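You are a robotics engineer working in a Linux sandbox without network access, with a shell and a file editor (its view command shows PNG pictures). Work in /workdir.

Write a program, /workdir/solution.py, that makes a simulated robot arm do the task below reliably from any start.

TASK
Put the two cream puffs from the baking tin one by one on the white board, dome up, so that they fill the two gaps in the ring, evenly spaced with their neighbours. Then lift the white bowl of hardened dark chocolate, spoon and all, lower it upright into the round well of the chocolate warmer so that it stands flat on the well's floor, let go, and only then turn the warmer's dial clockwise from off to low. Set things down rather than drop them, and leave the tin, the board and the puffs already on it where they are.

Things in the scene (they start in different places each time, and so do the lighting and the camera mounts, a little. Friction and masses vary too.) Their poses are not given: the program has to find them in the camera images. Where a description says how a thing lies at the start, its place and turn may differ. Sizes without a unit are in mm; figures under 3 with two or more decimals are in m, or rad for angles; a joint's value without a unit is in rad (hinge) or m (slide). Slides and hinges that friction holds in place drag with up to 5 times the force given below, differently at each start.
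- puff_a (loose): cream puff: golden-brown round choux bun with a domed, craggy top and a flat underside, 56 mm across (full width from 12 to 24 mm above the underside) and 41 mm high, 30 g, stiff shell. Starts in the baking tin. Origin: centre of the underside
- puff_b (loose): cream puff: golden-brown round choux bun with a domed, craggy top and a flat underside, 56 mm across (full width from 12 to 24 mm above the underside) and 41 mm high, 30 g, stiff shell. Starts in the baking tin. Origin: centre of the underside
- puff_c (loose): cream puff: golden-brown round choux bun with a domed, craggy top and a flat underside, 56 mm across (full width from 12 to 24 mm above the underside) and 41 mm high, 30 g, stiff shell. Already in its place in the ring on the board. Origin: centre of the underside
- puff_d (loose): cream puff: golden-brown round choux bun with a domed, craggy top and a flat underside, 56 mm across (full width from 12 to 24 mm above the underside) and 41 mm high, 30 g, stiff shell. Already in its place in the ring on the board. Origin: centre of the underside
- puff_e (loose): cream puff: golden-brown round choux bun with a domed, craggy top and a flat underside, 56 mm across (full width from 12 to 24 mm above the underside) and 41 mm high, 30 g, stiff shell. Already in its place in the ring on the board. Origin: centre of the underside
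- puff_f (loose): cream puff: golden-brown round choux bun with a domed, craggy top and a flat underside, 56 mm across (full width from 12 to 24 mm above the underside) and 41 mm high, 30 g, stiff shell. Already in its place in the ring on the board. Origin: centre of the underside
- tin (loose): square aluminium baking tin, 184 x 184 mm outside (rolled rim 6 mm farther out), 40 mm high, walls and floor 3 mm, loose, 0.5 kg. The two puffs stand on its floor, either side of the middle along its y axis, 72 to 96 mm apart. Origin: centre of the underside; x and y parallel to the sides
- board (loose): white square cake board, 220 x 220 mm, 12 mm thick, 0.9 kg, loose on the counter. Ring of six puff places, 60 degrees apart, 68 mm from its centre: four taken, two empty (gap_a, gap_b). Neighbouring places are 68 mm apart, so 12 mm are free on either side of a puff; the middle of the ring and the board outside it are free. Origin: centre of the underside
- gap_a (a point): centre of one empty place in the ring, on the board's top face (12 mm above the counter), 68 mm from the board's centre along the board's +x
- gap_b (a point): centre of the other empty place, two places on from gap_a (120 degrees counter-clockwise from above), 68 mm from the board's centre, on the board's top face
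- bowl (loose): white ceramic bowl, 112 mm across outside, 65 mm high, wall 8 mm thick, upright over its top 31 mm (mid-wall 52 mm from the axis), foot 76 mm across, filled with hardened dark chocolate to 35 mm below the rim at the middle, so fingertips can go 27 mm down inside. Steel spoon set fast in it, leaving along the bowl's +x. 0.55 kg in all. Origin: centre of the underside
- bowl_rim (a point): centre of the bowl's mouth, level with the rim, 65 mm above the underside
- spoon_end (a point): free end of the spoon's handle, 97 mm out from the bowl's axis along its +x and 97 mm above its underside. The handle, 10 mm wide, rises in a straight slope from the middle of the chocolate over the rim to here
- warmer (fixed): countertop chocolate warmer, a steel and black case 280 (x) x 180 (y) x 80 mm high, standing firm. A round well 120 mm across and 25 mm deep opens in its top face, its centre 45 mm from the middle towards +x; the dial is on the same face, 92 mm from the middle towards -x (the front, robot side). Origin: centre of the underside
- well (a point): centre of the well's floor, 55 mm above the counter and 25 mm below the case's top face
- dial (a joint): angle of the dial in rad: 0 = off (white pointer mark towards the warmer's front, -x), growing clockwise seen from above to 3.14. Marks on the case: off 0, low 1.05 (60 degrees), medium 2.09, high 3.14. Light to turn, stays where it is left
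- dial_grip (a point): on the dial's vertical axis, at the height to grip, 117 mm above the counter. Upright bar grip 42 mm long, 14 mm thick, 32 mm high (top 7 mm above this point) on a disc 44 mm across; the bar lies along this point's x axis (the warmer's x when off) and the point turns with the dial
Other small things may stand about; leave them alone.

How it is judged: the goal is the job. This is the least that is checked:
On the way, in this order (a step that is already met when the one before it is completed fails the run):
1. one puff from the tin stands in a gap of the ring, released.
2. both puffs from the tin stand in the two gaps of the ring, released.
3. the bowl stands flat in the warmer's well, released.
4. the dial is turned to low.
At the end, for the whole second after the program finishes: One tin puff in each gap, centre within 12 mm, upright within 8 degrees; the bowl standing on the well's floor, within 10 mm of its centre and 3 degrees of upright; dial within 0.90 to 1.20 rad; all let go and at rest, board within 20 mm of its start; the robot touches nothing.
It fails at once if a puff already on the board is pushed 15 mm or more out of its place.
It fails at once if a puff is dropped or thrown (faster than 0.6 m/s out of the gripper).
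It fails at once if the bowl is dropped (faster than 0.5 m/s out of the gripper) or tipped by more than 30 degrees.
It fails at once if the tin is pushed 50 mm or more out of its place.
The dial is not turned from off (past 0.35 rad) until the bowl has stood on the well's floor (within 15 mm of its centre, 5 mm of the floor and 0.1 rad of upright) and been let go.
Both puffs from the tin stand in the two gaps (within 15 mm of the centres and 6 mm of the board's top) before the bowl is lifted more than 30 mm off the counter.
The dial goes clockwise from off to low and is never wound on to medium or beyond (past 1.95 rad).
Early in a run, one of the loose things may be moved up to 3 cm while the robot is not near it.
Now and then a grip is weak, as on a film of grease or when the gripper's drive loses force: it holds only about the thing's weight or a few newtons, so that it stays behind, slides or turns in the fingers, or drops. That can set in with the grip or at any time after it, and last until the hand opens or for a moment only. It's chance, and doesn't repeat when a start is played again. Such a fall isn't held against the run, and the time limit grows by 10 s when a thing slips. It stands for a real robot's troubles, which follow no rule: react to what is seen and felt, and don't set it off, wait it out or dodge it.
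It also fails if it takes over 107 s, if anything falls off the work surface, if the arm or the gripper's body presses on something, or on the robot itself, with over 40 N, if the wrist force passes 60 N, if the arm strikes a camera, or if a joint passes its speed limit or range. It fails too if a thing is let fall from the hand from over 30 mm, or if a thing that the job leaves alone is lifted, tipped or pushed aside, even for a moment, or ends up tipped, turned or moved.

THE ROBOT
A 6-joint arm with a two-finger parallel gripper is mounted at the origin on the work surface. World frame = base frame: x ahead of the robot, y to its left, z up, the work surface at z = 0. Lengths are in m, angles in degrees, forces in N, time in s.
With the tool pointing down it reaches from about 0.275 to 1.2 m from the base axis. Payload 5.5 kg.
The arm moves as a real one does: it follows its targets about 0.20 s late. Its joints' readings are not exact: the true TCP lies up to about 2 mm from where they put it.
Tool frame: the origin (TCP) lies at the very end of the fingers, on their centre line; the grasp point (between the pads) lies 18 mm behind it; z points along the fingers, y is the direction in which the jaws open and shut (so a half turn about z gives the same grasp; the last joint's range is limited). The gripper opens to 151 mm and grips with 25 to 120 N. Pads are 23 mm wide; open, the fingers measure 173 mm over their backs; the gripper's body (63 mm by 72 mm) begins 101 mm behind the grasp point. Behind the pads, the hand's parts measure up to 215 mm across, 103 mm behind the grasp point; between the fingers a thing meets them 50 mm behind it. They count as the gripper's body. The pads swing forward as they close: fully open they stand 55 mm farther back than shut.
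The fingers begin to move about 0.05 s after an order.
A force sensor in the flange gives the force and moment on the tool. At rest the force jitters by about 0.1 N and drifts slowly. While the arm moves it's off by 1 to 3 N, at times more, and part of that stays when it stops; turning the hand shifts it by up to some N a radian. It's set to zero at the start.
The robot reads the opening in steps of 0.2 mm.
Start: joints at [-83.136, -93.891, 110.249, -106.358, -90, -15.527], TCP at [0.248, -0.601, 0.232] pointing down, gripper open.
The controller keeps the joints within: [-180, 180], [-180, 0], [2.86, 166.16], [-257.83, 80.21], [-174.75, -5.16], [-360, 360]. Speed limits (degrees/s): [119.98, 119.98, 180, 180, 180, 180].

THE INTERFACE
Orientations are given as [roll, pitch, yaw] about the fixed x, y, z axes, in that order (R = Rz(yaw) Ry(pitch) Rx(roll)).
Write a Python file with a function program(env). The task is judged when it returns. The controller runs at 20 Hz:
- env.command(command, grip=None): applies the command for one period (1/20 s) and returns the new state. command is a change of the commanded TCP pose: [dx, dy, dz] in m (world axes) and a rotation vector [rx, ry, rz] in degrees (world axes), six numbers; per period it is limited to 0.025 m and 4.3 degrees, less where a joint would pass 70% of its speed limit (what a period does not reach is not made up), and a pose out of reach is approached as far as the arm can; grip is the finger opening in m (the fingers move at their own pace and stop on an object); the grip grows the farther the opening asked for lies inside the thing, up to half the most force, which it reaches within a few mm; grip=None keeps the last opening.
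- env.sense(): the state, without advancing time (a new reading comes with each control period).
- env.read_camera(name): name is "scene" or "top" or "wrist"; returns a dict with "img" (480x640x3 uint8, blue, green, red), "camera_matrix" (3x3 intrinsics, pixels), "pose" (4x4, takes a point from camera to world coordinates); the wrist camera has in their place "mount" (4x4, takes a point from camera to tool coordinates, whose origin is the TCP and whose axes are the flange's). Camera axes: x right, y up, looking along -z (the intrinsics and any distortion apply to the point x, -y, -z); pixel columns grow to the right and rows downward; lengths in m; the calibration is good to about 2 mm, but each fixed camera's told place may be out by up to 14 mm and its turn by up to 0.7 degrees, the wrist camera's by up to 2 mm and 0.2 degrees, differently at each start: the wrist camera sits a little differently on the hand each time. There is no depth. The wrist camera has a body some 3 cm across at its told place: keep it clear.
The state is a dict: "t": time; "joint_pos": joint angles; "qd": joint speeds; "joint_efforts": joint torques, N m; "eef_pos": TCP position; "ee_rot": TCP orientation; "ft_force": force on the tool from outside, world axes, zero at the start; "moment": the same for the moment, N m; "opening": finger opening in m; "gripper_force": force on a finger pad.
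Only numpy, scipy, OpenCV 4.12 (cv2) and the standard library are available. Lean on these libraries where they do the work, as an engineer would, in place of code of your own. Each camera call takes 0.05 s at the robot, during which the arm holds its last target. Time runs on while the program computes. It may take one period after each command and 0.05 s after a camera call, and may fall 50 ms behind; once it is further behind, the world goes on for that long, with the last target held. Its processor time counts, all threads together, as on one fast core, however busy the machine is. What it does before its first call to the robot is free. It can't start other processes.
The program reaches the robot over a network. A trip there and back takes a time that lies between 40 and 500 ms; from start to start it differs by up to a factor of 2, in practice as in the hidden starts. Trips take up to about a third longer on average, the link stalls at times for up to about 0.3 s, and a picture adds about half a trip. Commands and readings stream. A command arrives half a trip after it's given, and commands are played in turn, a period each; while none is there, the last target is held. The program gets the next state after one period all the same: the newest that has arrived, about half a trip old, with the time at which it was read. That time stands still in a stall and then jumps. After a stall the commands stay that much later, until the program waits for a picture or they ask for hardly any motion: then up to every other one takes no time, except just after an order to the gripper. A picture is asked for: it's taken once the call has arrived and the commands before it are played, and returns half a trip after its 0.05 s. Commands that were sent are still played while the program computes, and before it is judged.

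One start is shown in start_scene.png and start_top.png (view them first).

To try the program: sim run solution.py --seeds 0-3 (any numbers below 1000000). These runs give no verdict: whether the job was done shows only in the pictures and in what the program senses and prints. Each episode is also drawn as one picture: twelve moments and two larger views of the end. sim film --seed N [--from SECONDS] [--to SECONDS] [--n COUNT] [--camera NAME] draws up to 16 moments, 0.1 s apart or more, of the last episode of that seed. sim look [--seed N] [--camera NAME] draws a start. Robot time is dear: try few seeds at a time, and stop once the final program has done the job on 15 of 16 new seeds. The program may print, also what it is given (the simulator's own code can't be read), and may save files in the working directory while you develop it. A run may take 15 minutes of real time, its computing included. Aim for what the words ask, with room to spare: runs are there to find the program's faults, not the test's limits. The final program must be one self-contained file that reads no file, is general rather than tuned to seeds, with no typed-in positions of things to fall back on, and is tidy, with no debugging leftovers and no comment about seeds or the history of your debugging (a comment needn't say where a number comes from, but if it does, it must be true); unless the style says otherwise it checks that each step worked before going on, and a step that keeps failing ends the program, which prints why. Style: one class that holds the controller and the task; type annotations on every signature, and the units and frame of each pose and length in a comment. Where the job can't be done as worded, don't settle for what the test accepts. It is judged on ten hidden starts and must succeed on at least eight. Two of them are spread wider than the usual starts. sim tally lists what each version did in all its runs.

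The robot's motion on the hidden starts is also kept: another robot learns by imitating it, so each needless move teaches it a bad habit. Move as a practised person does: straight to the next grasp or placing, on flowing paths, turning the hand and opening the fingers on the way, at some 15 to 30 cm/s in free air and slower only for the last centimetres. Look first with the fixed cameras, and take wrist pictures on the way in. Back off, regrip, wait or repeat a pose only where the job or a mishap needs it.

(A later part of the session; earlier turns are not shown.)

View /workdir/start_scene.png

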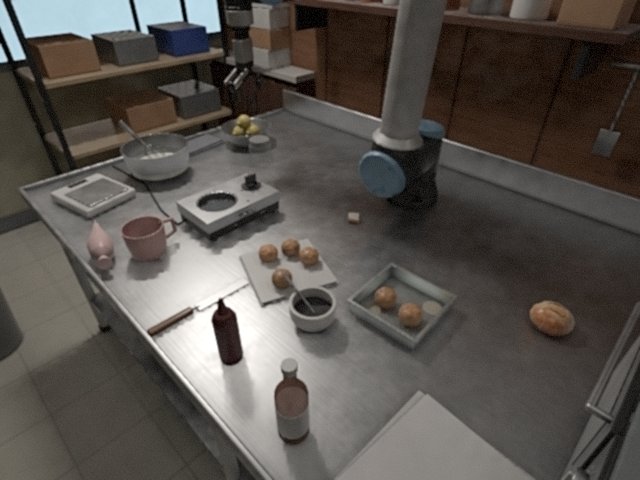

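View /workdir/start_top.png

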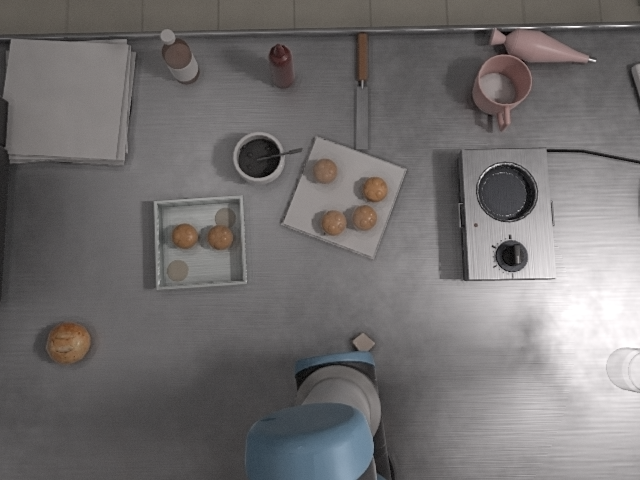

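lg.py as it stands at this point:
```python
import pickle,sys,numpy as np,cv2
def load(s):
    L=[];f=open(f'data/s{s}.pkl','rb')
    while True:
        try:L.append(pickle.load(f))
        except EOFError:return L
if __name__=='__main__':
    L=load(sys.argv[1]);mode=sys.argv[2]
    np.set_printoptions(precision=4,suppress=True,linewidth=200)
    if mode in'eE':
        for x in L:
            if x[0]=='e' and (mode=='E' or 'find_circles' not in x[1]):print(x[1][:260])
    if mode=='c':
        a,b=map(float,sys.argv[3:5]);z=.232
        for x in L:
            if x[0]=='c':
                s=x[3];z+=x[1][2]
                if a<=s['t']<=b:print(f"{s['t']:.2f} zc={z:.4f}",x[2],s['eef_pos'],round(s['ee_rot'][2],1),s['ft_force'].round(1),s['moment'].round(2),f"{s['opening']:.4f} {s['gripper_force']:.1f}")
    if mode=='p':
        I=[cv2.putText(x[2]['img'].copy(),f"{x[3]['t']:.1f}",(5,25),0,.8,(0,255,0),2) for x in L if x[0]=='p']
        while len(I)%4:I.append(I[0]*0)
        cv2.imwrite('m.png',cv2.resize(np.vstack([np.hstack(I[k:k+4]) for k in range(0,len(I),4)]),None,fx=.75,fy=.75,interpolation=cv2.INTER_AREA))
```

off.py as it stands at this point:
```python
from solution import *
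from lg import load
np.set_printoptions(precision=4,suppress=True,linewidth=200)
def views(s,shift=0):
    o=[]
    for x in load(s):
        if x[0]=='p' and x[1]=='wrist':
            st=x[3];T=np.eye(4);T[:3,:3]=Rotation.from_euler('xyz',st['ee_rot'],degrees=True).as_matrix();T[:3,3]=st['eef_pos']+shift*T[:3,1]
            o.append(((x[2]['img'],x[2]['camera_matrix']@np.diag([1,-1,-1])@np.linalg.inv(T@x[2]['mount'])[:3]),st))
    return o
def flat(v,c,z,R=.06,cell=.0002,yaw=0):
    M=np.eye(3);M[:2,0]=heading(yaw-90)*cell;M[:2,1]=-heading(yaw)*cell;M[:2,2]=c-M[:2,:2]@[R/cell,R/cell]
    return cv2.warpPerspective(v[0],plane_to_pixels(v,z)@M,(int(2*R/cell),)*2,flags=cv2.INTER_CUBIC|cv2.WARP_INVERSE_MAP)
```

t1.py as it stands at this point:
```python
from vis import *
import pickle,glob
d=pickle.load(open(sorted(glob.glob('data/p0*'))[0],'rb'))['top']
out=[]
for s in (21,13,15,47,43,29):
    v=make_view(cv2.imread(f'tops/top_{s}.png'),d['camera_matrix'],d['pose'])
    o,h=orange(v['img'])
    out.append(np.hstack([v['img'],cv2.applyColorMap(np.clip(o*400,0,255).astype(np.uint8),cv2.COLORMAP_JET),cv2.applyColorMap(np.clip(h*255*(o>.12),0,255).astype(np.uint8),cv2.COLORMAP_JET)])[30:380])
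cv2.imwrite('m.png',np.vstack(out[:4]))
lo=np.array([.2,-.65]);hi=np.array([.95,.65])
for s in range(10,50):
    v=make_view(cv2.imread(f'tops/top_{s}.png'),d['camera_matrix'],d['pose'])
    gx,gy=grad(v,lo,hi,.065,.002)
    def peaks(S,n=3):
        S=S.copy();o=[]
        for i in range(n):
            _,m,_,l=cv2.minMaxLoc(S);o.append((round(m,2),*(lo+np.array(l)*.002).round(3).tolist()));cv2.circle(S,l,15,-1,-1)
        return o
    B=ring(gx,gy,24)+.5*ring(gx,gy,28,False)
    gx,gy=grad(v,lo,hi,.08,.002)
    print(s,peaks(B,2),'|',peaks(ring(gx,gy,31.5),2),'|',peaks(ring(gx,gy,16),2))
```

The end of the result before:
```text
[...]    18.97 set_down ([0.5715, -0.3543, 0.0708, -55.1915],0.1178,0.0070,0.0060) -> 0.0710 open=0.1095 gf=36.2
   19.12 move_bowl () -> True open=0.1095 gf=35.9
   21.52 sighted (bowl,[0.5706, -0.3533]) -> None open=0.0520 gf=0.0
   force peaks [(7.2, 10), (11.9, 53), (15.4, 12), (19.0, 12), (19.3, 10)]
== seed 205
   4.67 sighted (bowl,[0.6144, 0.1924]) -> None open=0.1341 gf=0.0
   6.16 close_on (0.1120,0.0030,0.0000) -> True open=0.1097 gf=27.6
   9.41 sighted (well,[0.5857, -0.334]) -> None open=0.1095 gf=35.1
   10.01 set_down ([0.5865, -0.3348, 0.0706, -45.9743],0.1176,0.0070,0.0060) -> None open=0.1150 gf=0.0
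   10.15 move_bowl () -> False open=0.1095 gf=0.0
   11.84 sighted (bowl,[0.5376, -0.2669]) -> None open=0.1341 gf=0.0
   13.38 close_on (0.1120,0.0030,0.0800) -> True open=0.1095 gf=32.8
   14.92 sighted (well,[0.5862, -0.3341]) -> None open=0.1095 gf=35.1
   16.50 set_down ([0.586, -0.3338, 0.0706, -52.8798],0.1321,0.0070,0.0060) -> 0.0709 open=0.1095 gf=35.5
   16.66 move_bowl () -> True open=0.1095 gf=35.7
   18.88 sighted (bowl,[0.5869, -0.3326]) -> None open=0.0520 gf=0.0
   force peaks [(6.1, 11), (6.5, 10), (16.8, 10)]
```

```bash
cd /workdir; python3 -c "
from lg import *
R=[]
for s in (202,203,204,205):
    I=[cv2.putText(x[2]['img'].copy(),f'{s} {x[3][\"t\"]:.1f}',(5,25),0,.8,(0,255,0),2) for x in load(s) if x[0]=='p'][2:7]
    while len(I)<5:I.append(I[0]*0)
    R.append(np.hstack(I))
cv2.imwrite('m.png',cv2.resize(np.vstack(R),None,fx=.6,fy=.6,interpolation=cv2.INTER_AREA))"; python3 lg.py 204 c 11.2 12.5 | cut -c1-130;  python3 lg.py 203 c 13.0 13.8 | cut -c1-130; python3 lg.py 203 e | grep '^1[0-3]'; python3 - <<'E'
from off import *
for i in(-1,-2,-3):
    v,st=views(201)[i];print(find_circles(v,goldenness(v),PUFF_EDGES,.012,np.array([.578,-.079]),.009,.0015))
E
```

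View /workdir/m.png

```text
11.23 zc=0.1187 None [ 0.5575 -0.328   0.1249] -58.6 [ 0.6 -0.2 -5.1] [-0.03 -0.06 -0.01] 0.1095 35.4
11.28 zc=0.1135 None [ 0.5575 -0.328   0.1249] -58.6 [ 0.5 -0.2 -5.4] [-0.03 -0.03 -0.  ] 0.1095 35.4
11.33 zc=0.1056 None [ 0.5575 -0.328   0.1249] -58.6 [ 0.6  0.2 -5.1] [-0.   -0.03  0.01] 0.1095 35.4
11.38 zc=0.0961 None [ 0.5576 -0.3281  0.1249] -58.6 [ 0.4  0.5 -4.9] [0.09 0.02 0.01] 0.1095 35.4
11.43 zc=0.0882 0.109 [ 0.5578 -0.3286  0.1247] -58.6 [-1.   0.7 -1.1] [ 0.27  0.24 -0.01] 0.1102 5.4
11.47 zc=0.0823 None [ 0.5587 -0.3301  0.1247] -58.6 [-0.   0.   0.3] [ 0.1   0.04 -0.  ] 0.1148 0.0
11.53 zc=0.0784 None [ 0.56   -0.3325  0.1243] -58.6 [-0.   0.2  0.6] [0.09 0.04 0.01] 0.1150 0.0
11.59 zc=0.0764 None [ 0.5625 -0.3371  0.1229] -58.5 [-0.3  0.7 -0.1] [ 0.09  0.03 -0.  ] 0.1150 0.0
11.64 zc=0.0764 0.134 [ 0.5648 -0.3414  0.121 ] -58.6 [-0.1 -0.4  1.1] [ 0.02 -0.03  0.01] 0.1150 0.0
11.69 zc=0.0764 None [ 0.5671 -0.3458  0.1178] -58.6 [ 0.  -1.6  1. ] [-0.07 -0.06 -0.  ] 0.1150 0.0
11.74 zc=0.0764 None [ 0.5691 -0.3496  0.1128] -58.6 [ 0.2 -0.7  0.8] [-0.16 -0.09 -0.  ] 0.1136 0.0
11.79 zc=0.0774 None [ 0.5705 -0.3523  0.1065] -58.6 [ 0.1 -0.4  0.4] [-0.12 -0.08  0.01] 0.1092 0.0
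11.84 zc=0.0801 None [ 0.5714 -0.354   0.0997] -58.6 [10.8 12.7  7.3] [ 3.15 -2.38 -0.13] 0.1090 4.2
11.89 zc=0.0848 None [ 0.5723 -0.3571  0.0951] -58.6 [-11.2  -6.9  51. ] [-3.56  7.25 -0.07] 0.1090 24.9
11.94 zc=0.0912 None [ 0.5733 -0.3583  0.0907] -58.6 [-0.1 -1.8  6.3] [-0.58  0.56 -0.  ] 0.1090 3.1
12.00 zc=0.0995 None [ 0.5728 -0.3568  0.0843] -58.6 [ 0.4  0.5 -0.1] [ 0.17 -0.03  0.01] 0.1155 0.2
12.05 zc=0.1097 None [ 0.5725 -0.3565  0.0809] -58.6 [-0.4 -0.4  0.4] [0.03 0.04 0.01] 0.1233 0.2
12.09 zc=0.1217 None [ 0.5725 -0.3566  0.0793] -58.6 [ 0.1 -0.6 -0.2] [-0.02  0.01  0.01] 0.1297 0.0
12.14 zc=0.1354 None [ 0.5726 -0.3567  0.0782] -58.6 [-0.4 -0.4  0.2] [-0.04  0.06  0.01] 0.1339 0.0
12.19 zc=0.1484 None [ 0.5726 -0.3567  0.0778] -58.6 [-0.  -0.4 -0.5] [-0.02 -0.    0.01] 0.1341 0.0
12.25 zc=0.1595 None [ 0.5725 -0.3567  0.0785] -58.6 [ 0.1 -0.7 -0.5] [-0.02 -0.01  0.  ] 0.1341 0.0
12.30 zc=0.1686 None [ 0.5725 -0.3567  0.0806] -58.6 [-0.  -0.6 -0.9] [-0.01 -0.01  0.  ] 0.1341 0.0
12.34 zc=0.1753 None [ 0.5725 -0.3567  0.0834] -58.6 [ 0.4 -0.  -1.3] [-0.01 -0.03  0.01] 0.1341 0.0
12.39 zc=0.1791 None [ 0.5725 -0.3567  0.0882] -58.6 [ 0.3  0.6 -1.2] [-0.01 -0.02  0.01] 0.1341 0.0
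12.44 zc=0.1801 None [ 0.5725 -0.3567  0.0948] -58.6 [ 1.  -0.3 -0.8] [-0.02 -0.02  0.  ] 0.1341 0.0
12.49 zc=0.1801 None [ 0.5726 -0.3568  0.1031] -58.6 [-0.1 -0.2 -0.3] [-0.02 -0.01  0.01] 0.1341 0.0
13.03 zc=0.0151 None [0.6265 0.1025 0.0261] -138.4 [-0.2  3.2 -0.4] [-0.1  -0.01  0.04] 0.1341 0.0
13.06 zc=0.0151 None [0.6264 0.1025 0.0235] -138.4 [-0.8  2.9 -0.6] [-0.11 -0.03  0.04] 0.1341 0.0
13.11 zc=0.0151 None [0.6263 0.1025 0.0205] -138.4 [-1.   3.7 -0.4] [-0.1  -0.02  0.04] 0.1341 0.0
13.15 zc=0.0151 None [0.6263 0.1025 0.0187] -138.5 [-0.4  3.8 -0.1] [-0.11 -0.04  0.03] 0.1341 0.0
13.20 zc=0.0151 None [0.6263 0.1025 0.0173] -138.5 [-0.1  3.9 -0.9] [-0.11 -0.05  0.02] 0.1290 0.0
13.27 zc=0.0151 None [0.6264 0.1025 0.0162] -138.5 [-0.1  3.8 -0.8] [-0.12 -0.04  0.04] 0.1187 0.0
13.32 zc=0.0151 None [0.6269 0.1025 0.0162] -138.5 [-16.9   6.9  41.6] [0.29 5.65 0.08] 0.1120 63.9
13.37 zc=0.0151 None [0.6277 0.1024 0.0167] -138.5 [-6.3  6.  23.3] [0.32 2.12 0.02] 0.1118 73.1
13.41 zc=0.0161 None [0.6277 0.1024 0.0167] -138.5 [-7.3  6.1 25.4] [0.36 2.55 0.  ] 0.1118 73.2
13.46 zc=0.0190 None [0.6278 0.1025 0.0167] -138.5 [-7.8  6.1 26.7] [0.4  2.88 0.03] 0.1118 73.2
13.51 zc=0.0239 None [0.6278 0.1024 0.0167] -138.5 [-6.9  5.7 25.7] [0.3  2.47 0.03] 0.1118 73.4
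13.56 zc=0.0307 None [0.6279 0.1024 0.0167] -138.5 [-7.1  5.8 26.2] [0.32 2.54 0.02] 0.1118 73.4
13.62 zc=0.0395 None [0.6279 0.1024 0.0167] -138.5 [-7.6  6.  26.6] [0.34 2.69 0.02] 0.1118 73.3
13.68 zc=0.0502 None [0.6279 0.1024 0.0167] -138.5 [-7.3  6.  26.9] [0.35 2.72 0.03] 0.1118 73.3
13.68 zc=0.0629 None [0.6279 0.1024 0.0167] -138.5 [-7.3  6.  26.9] [0.35 2.72 0.03] 0.1118 73.3
13.72 zc=0.0773 None [0.6279 0.1024 0.0167] -138.5 [-7.6  6.2 26.9] [0.35 2.73 0.01] 0.1118 73.3
10.67 sighted (bowl,[0.6265, 0.1025]) -> None open=0.1341 gf=0.0
10.67 sight_bowl ((img,img),0.0000,0.1000,0.5000) -> True open=0.1341 gf=0.0
10.67 find_spoon  -> 174.0000 open=0.1341 gf=0.0
10.67 choose_yaw ([0.6265, 0.1025],0.0380,(0.1120,0.1340),img,174.0000,1.3000) -> (-138.5101,161.9433) open=0.1341 gf=0.0
12.57 descend ([0.6265, 0.1025, 0.0151, -138.5101],0.0901) -> True open=0.1341 gf=0.0
13.37 close_on (0.1120,0.0030,0.0000) -> True open=0.1118 gf=73.1
[(array([ 0.578 , -0.0766]), 0.6900168061256409)]
[(array([ 0.5783, -0.0792]), 0.718544602394104)]
[(array([ 0.5788, -0.0819]), 0.7529208660125732)]
```

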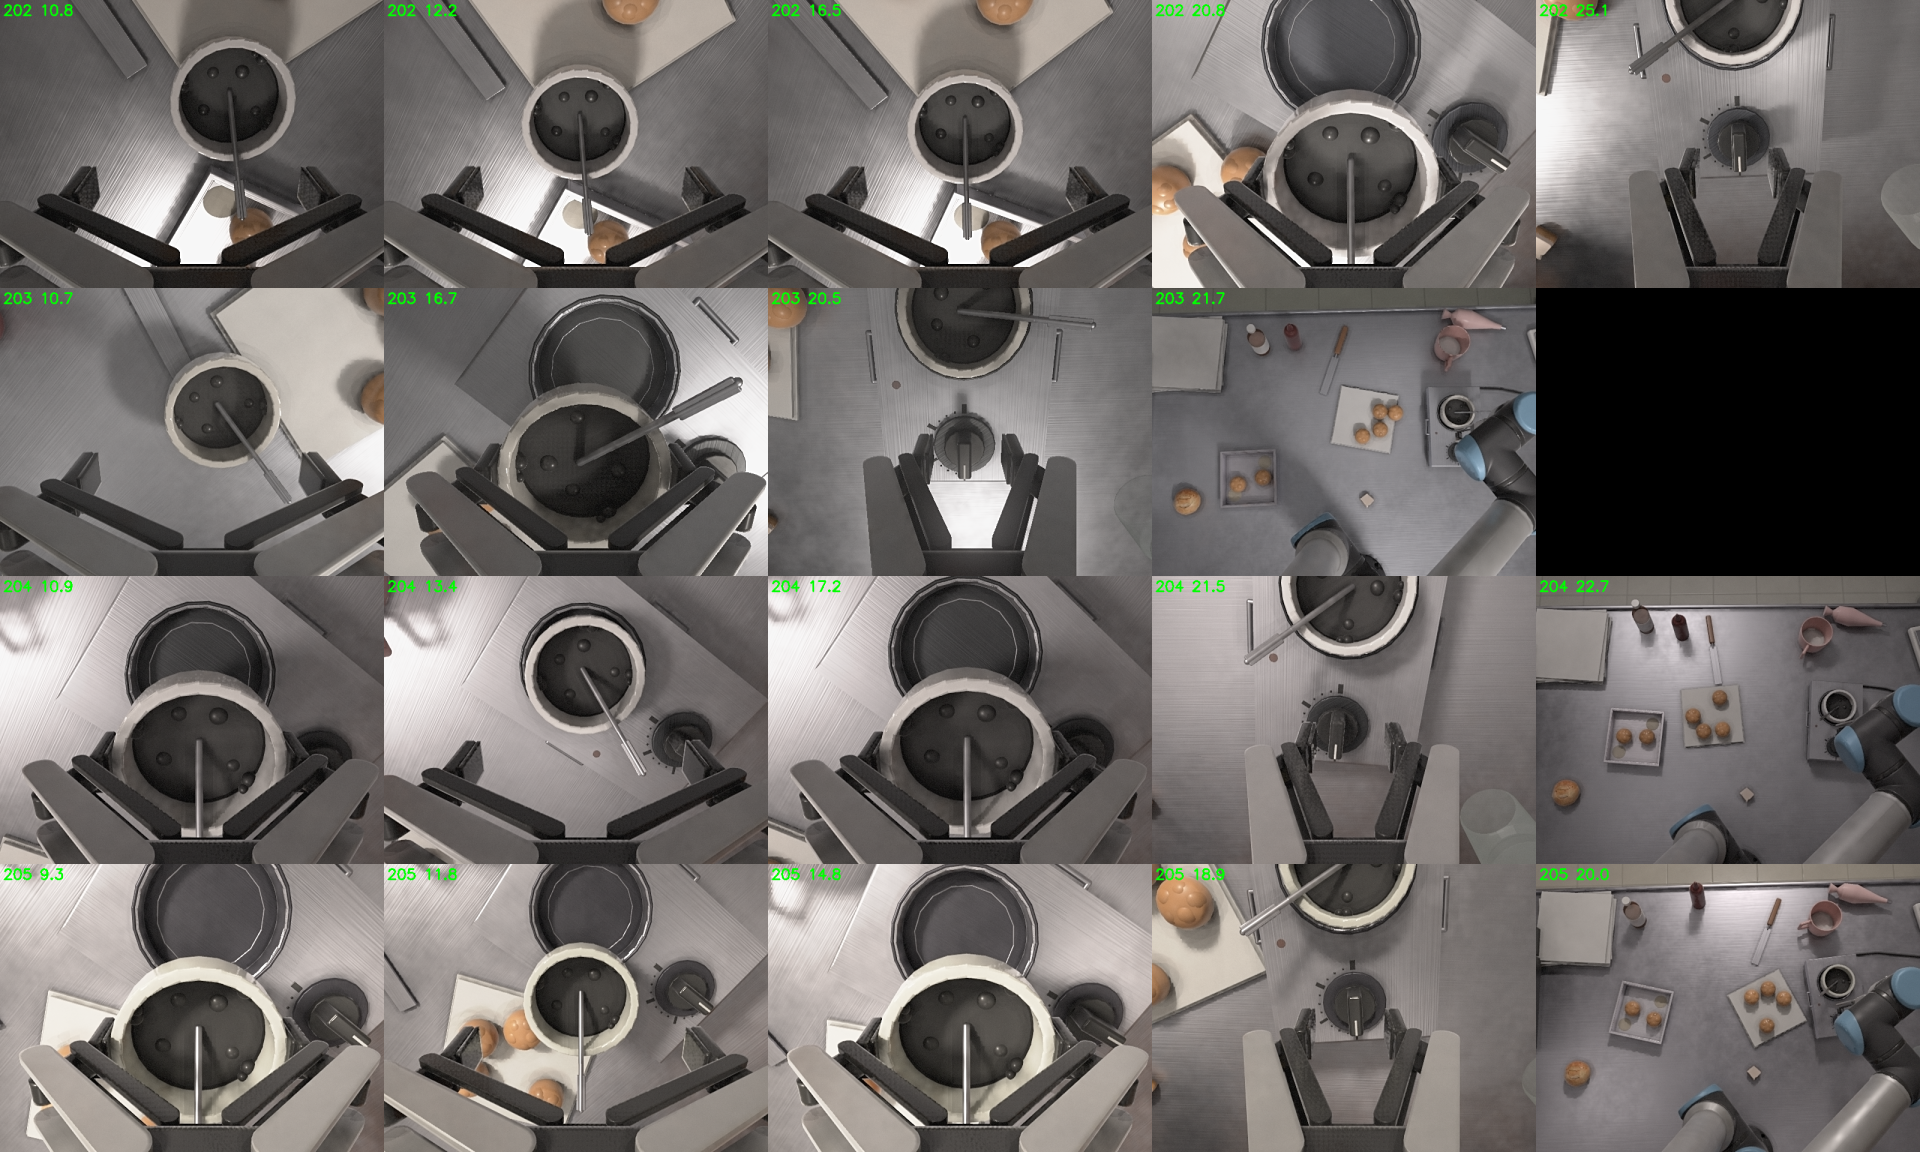

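```bash
cd /workdir; for s in $(seq 50 129); do p=$(sim look --seed $s --camera top | sed 's/picture: //'); mv $p tops/top_$s.png; done; cat > t8.py <<'E'
from off import *
import pickle,glob
d=pickle.load(open(sorted(glob.glob('data/p0*'))[0],'rb'))['top'];R=[]
for s in range(10,130):
    class Env:
        def sense(_):return dict(eef_pos=np.zeros(3),ee_rot=np.zeros(3))
        def read_camera(_,n):return {**d,'img':cv2.imread(f'tops/top_{s}.png')}
    T=PuffsAndChocolate(Env());ok=T.survey()
    if not ok: print('FAIL',s);continue
    v=T.look('top');im=cv2.GaussianBlur(v[0],(0,0),1).astype(np.float32)+5;c=im[::8,::8].reshape(-1,3);im/=np.median(c/c.mean(1,keepdims=True),0)
    m=(im[...,2]-im[...,1])/(im[...,2]+im[...,1])>.05
    xy=cv2.perspectiveTransform(np.argwhere(m)[:,::-1].astype(float)[None],np.linalg.inv(plane_to_pixels(v,0)))[0]
    xy=xy[(distance(xy,T.places['tin'])>.13)&(distance(xy,T.places['board'])>.13)]
    # planned clearances
    def room(xy_,tip,op,ob,yaw):
        T.target=np.array([0,0,0,yaw]);
        pts=np.array([(x*h,sd*(o/2+out),tip+up+pad_setback(o)-pad_setback(op[0])) for o in op for out,up,h in FINGER_OUTLINE for x in(-1,0,1) for sd in(-1,1)])
        ob=ob[ob[:,2]>tip-.004]
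        return np.maximum(cdist(xy_+turned(pts[:,:2],yaw),ob[:,:2])-ob[:,3],2*(pts[:,2:]-ob[:,2])).min()
    T.target=np.array([0,0,0,-67.6]);rs=[]
    for k in range(2):
        g=T.puff_grasp();rs.append(room(g[:2],.012,(.056,PUFF_OPEN),T.obstacles(T.loose[1:],True),g[3]))
        gap=T.next_gap(g[3]);g=T.gap_pose(gap);rs.append(room(g[:2],.021,(.056,PUFF_CLEAR),T.obstacles(T.loose[1:],True),g[3]));T.empty.remove(gap);T.loose.pop(0)
    g=T.bowl_grasp();rs.append(room(g[:2],.038,(.112,BOWL_OPEN),T.obstacles([],False),g[3]))
    R.append((s,distance(xy,T.places['bowl']).min(),*rs,abs(wrap(g[3]-T.spoon_yaw,180))/1e3,*T.places['bowl'],T.warmer_yaw()/1e3))
R=np.array(R);R[:,1:]*=1e3
for k,n in enumerate('clutter pick1 put1 pick2 put2 bowl'.split(),1):print(n,[(int(r[0]),int(r[k])) for r in R[R[:,k].argsort()[:6]]])
print('jaw off',np.sort(R[:,7])[-10:].round(),R[:,8:].min(0),R[:,8:].max(0))
E
python3 t8.py
```

```text
clutter [(76, 20), (56, 25), (62, 25), (73, 25), (16, 25), (52, 25)]
pick1 [(17, 11), (57, 13), (68, 14), (113, 14), (39, 14), (10, 14)]
put1 [(125, 5), (71, 14), (26, 14), (108, 14), (107, 14), (97, 15)]
pick2 [(60, 14), (50, 14), (29, 14), (64, 14), (27, 14), (58, 14)]
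put2 [(112, 5), (117, 7), (59, 11), (29, 12), (31, 13), (93, 14)]
bowl [(88, 14), (115, 18), (30, 18), (107, 19), (127, 19), (116, 20)]
jaw off [30. 31. 31. 32. 33. 33. 36. 39. 42. 45.] [506.9183 163.8433 -10.5156] [703.7603 451.4919   9.74  ]
```

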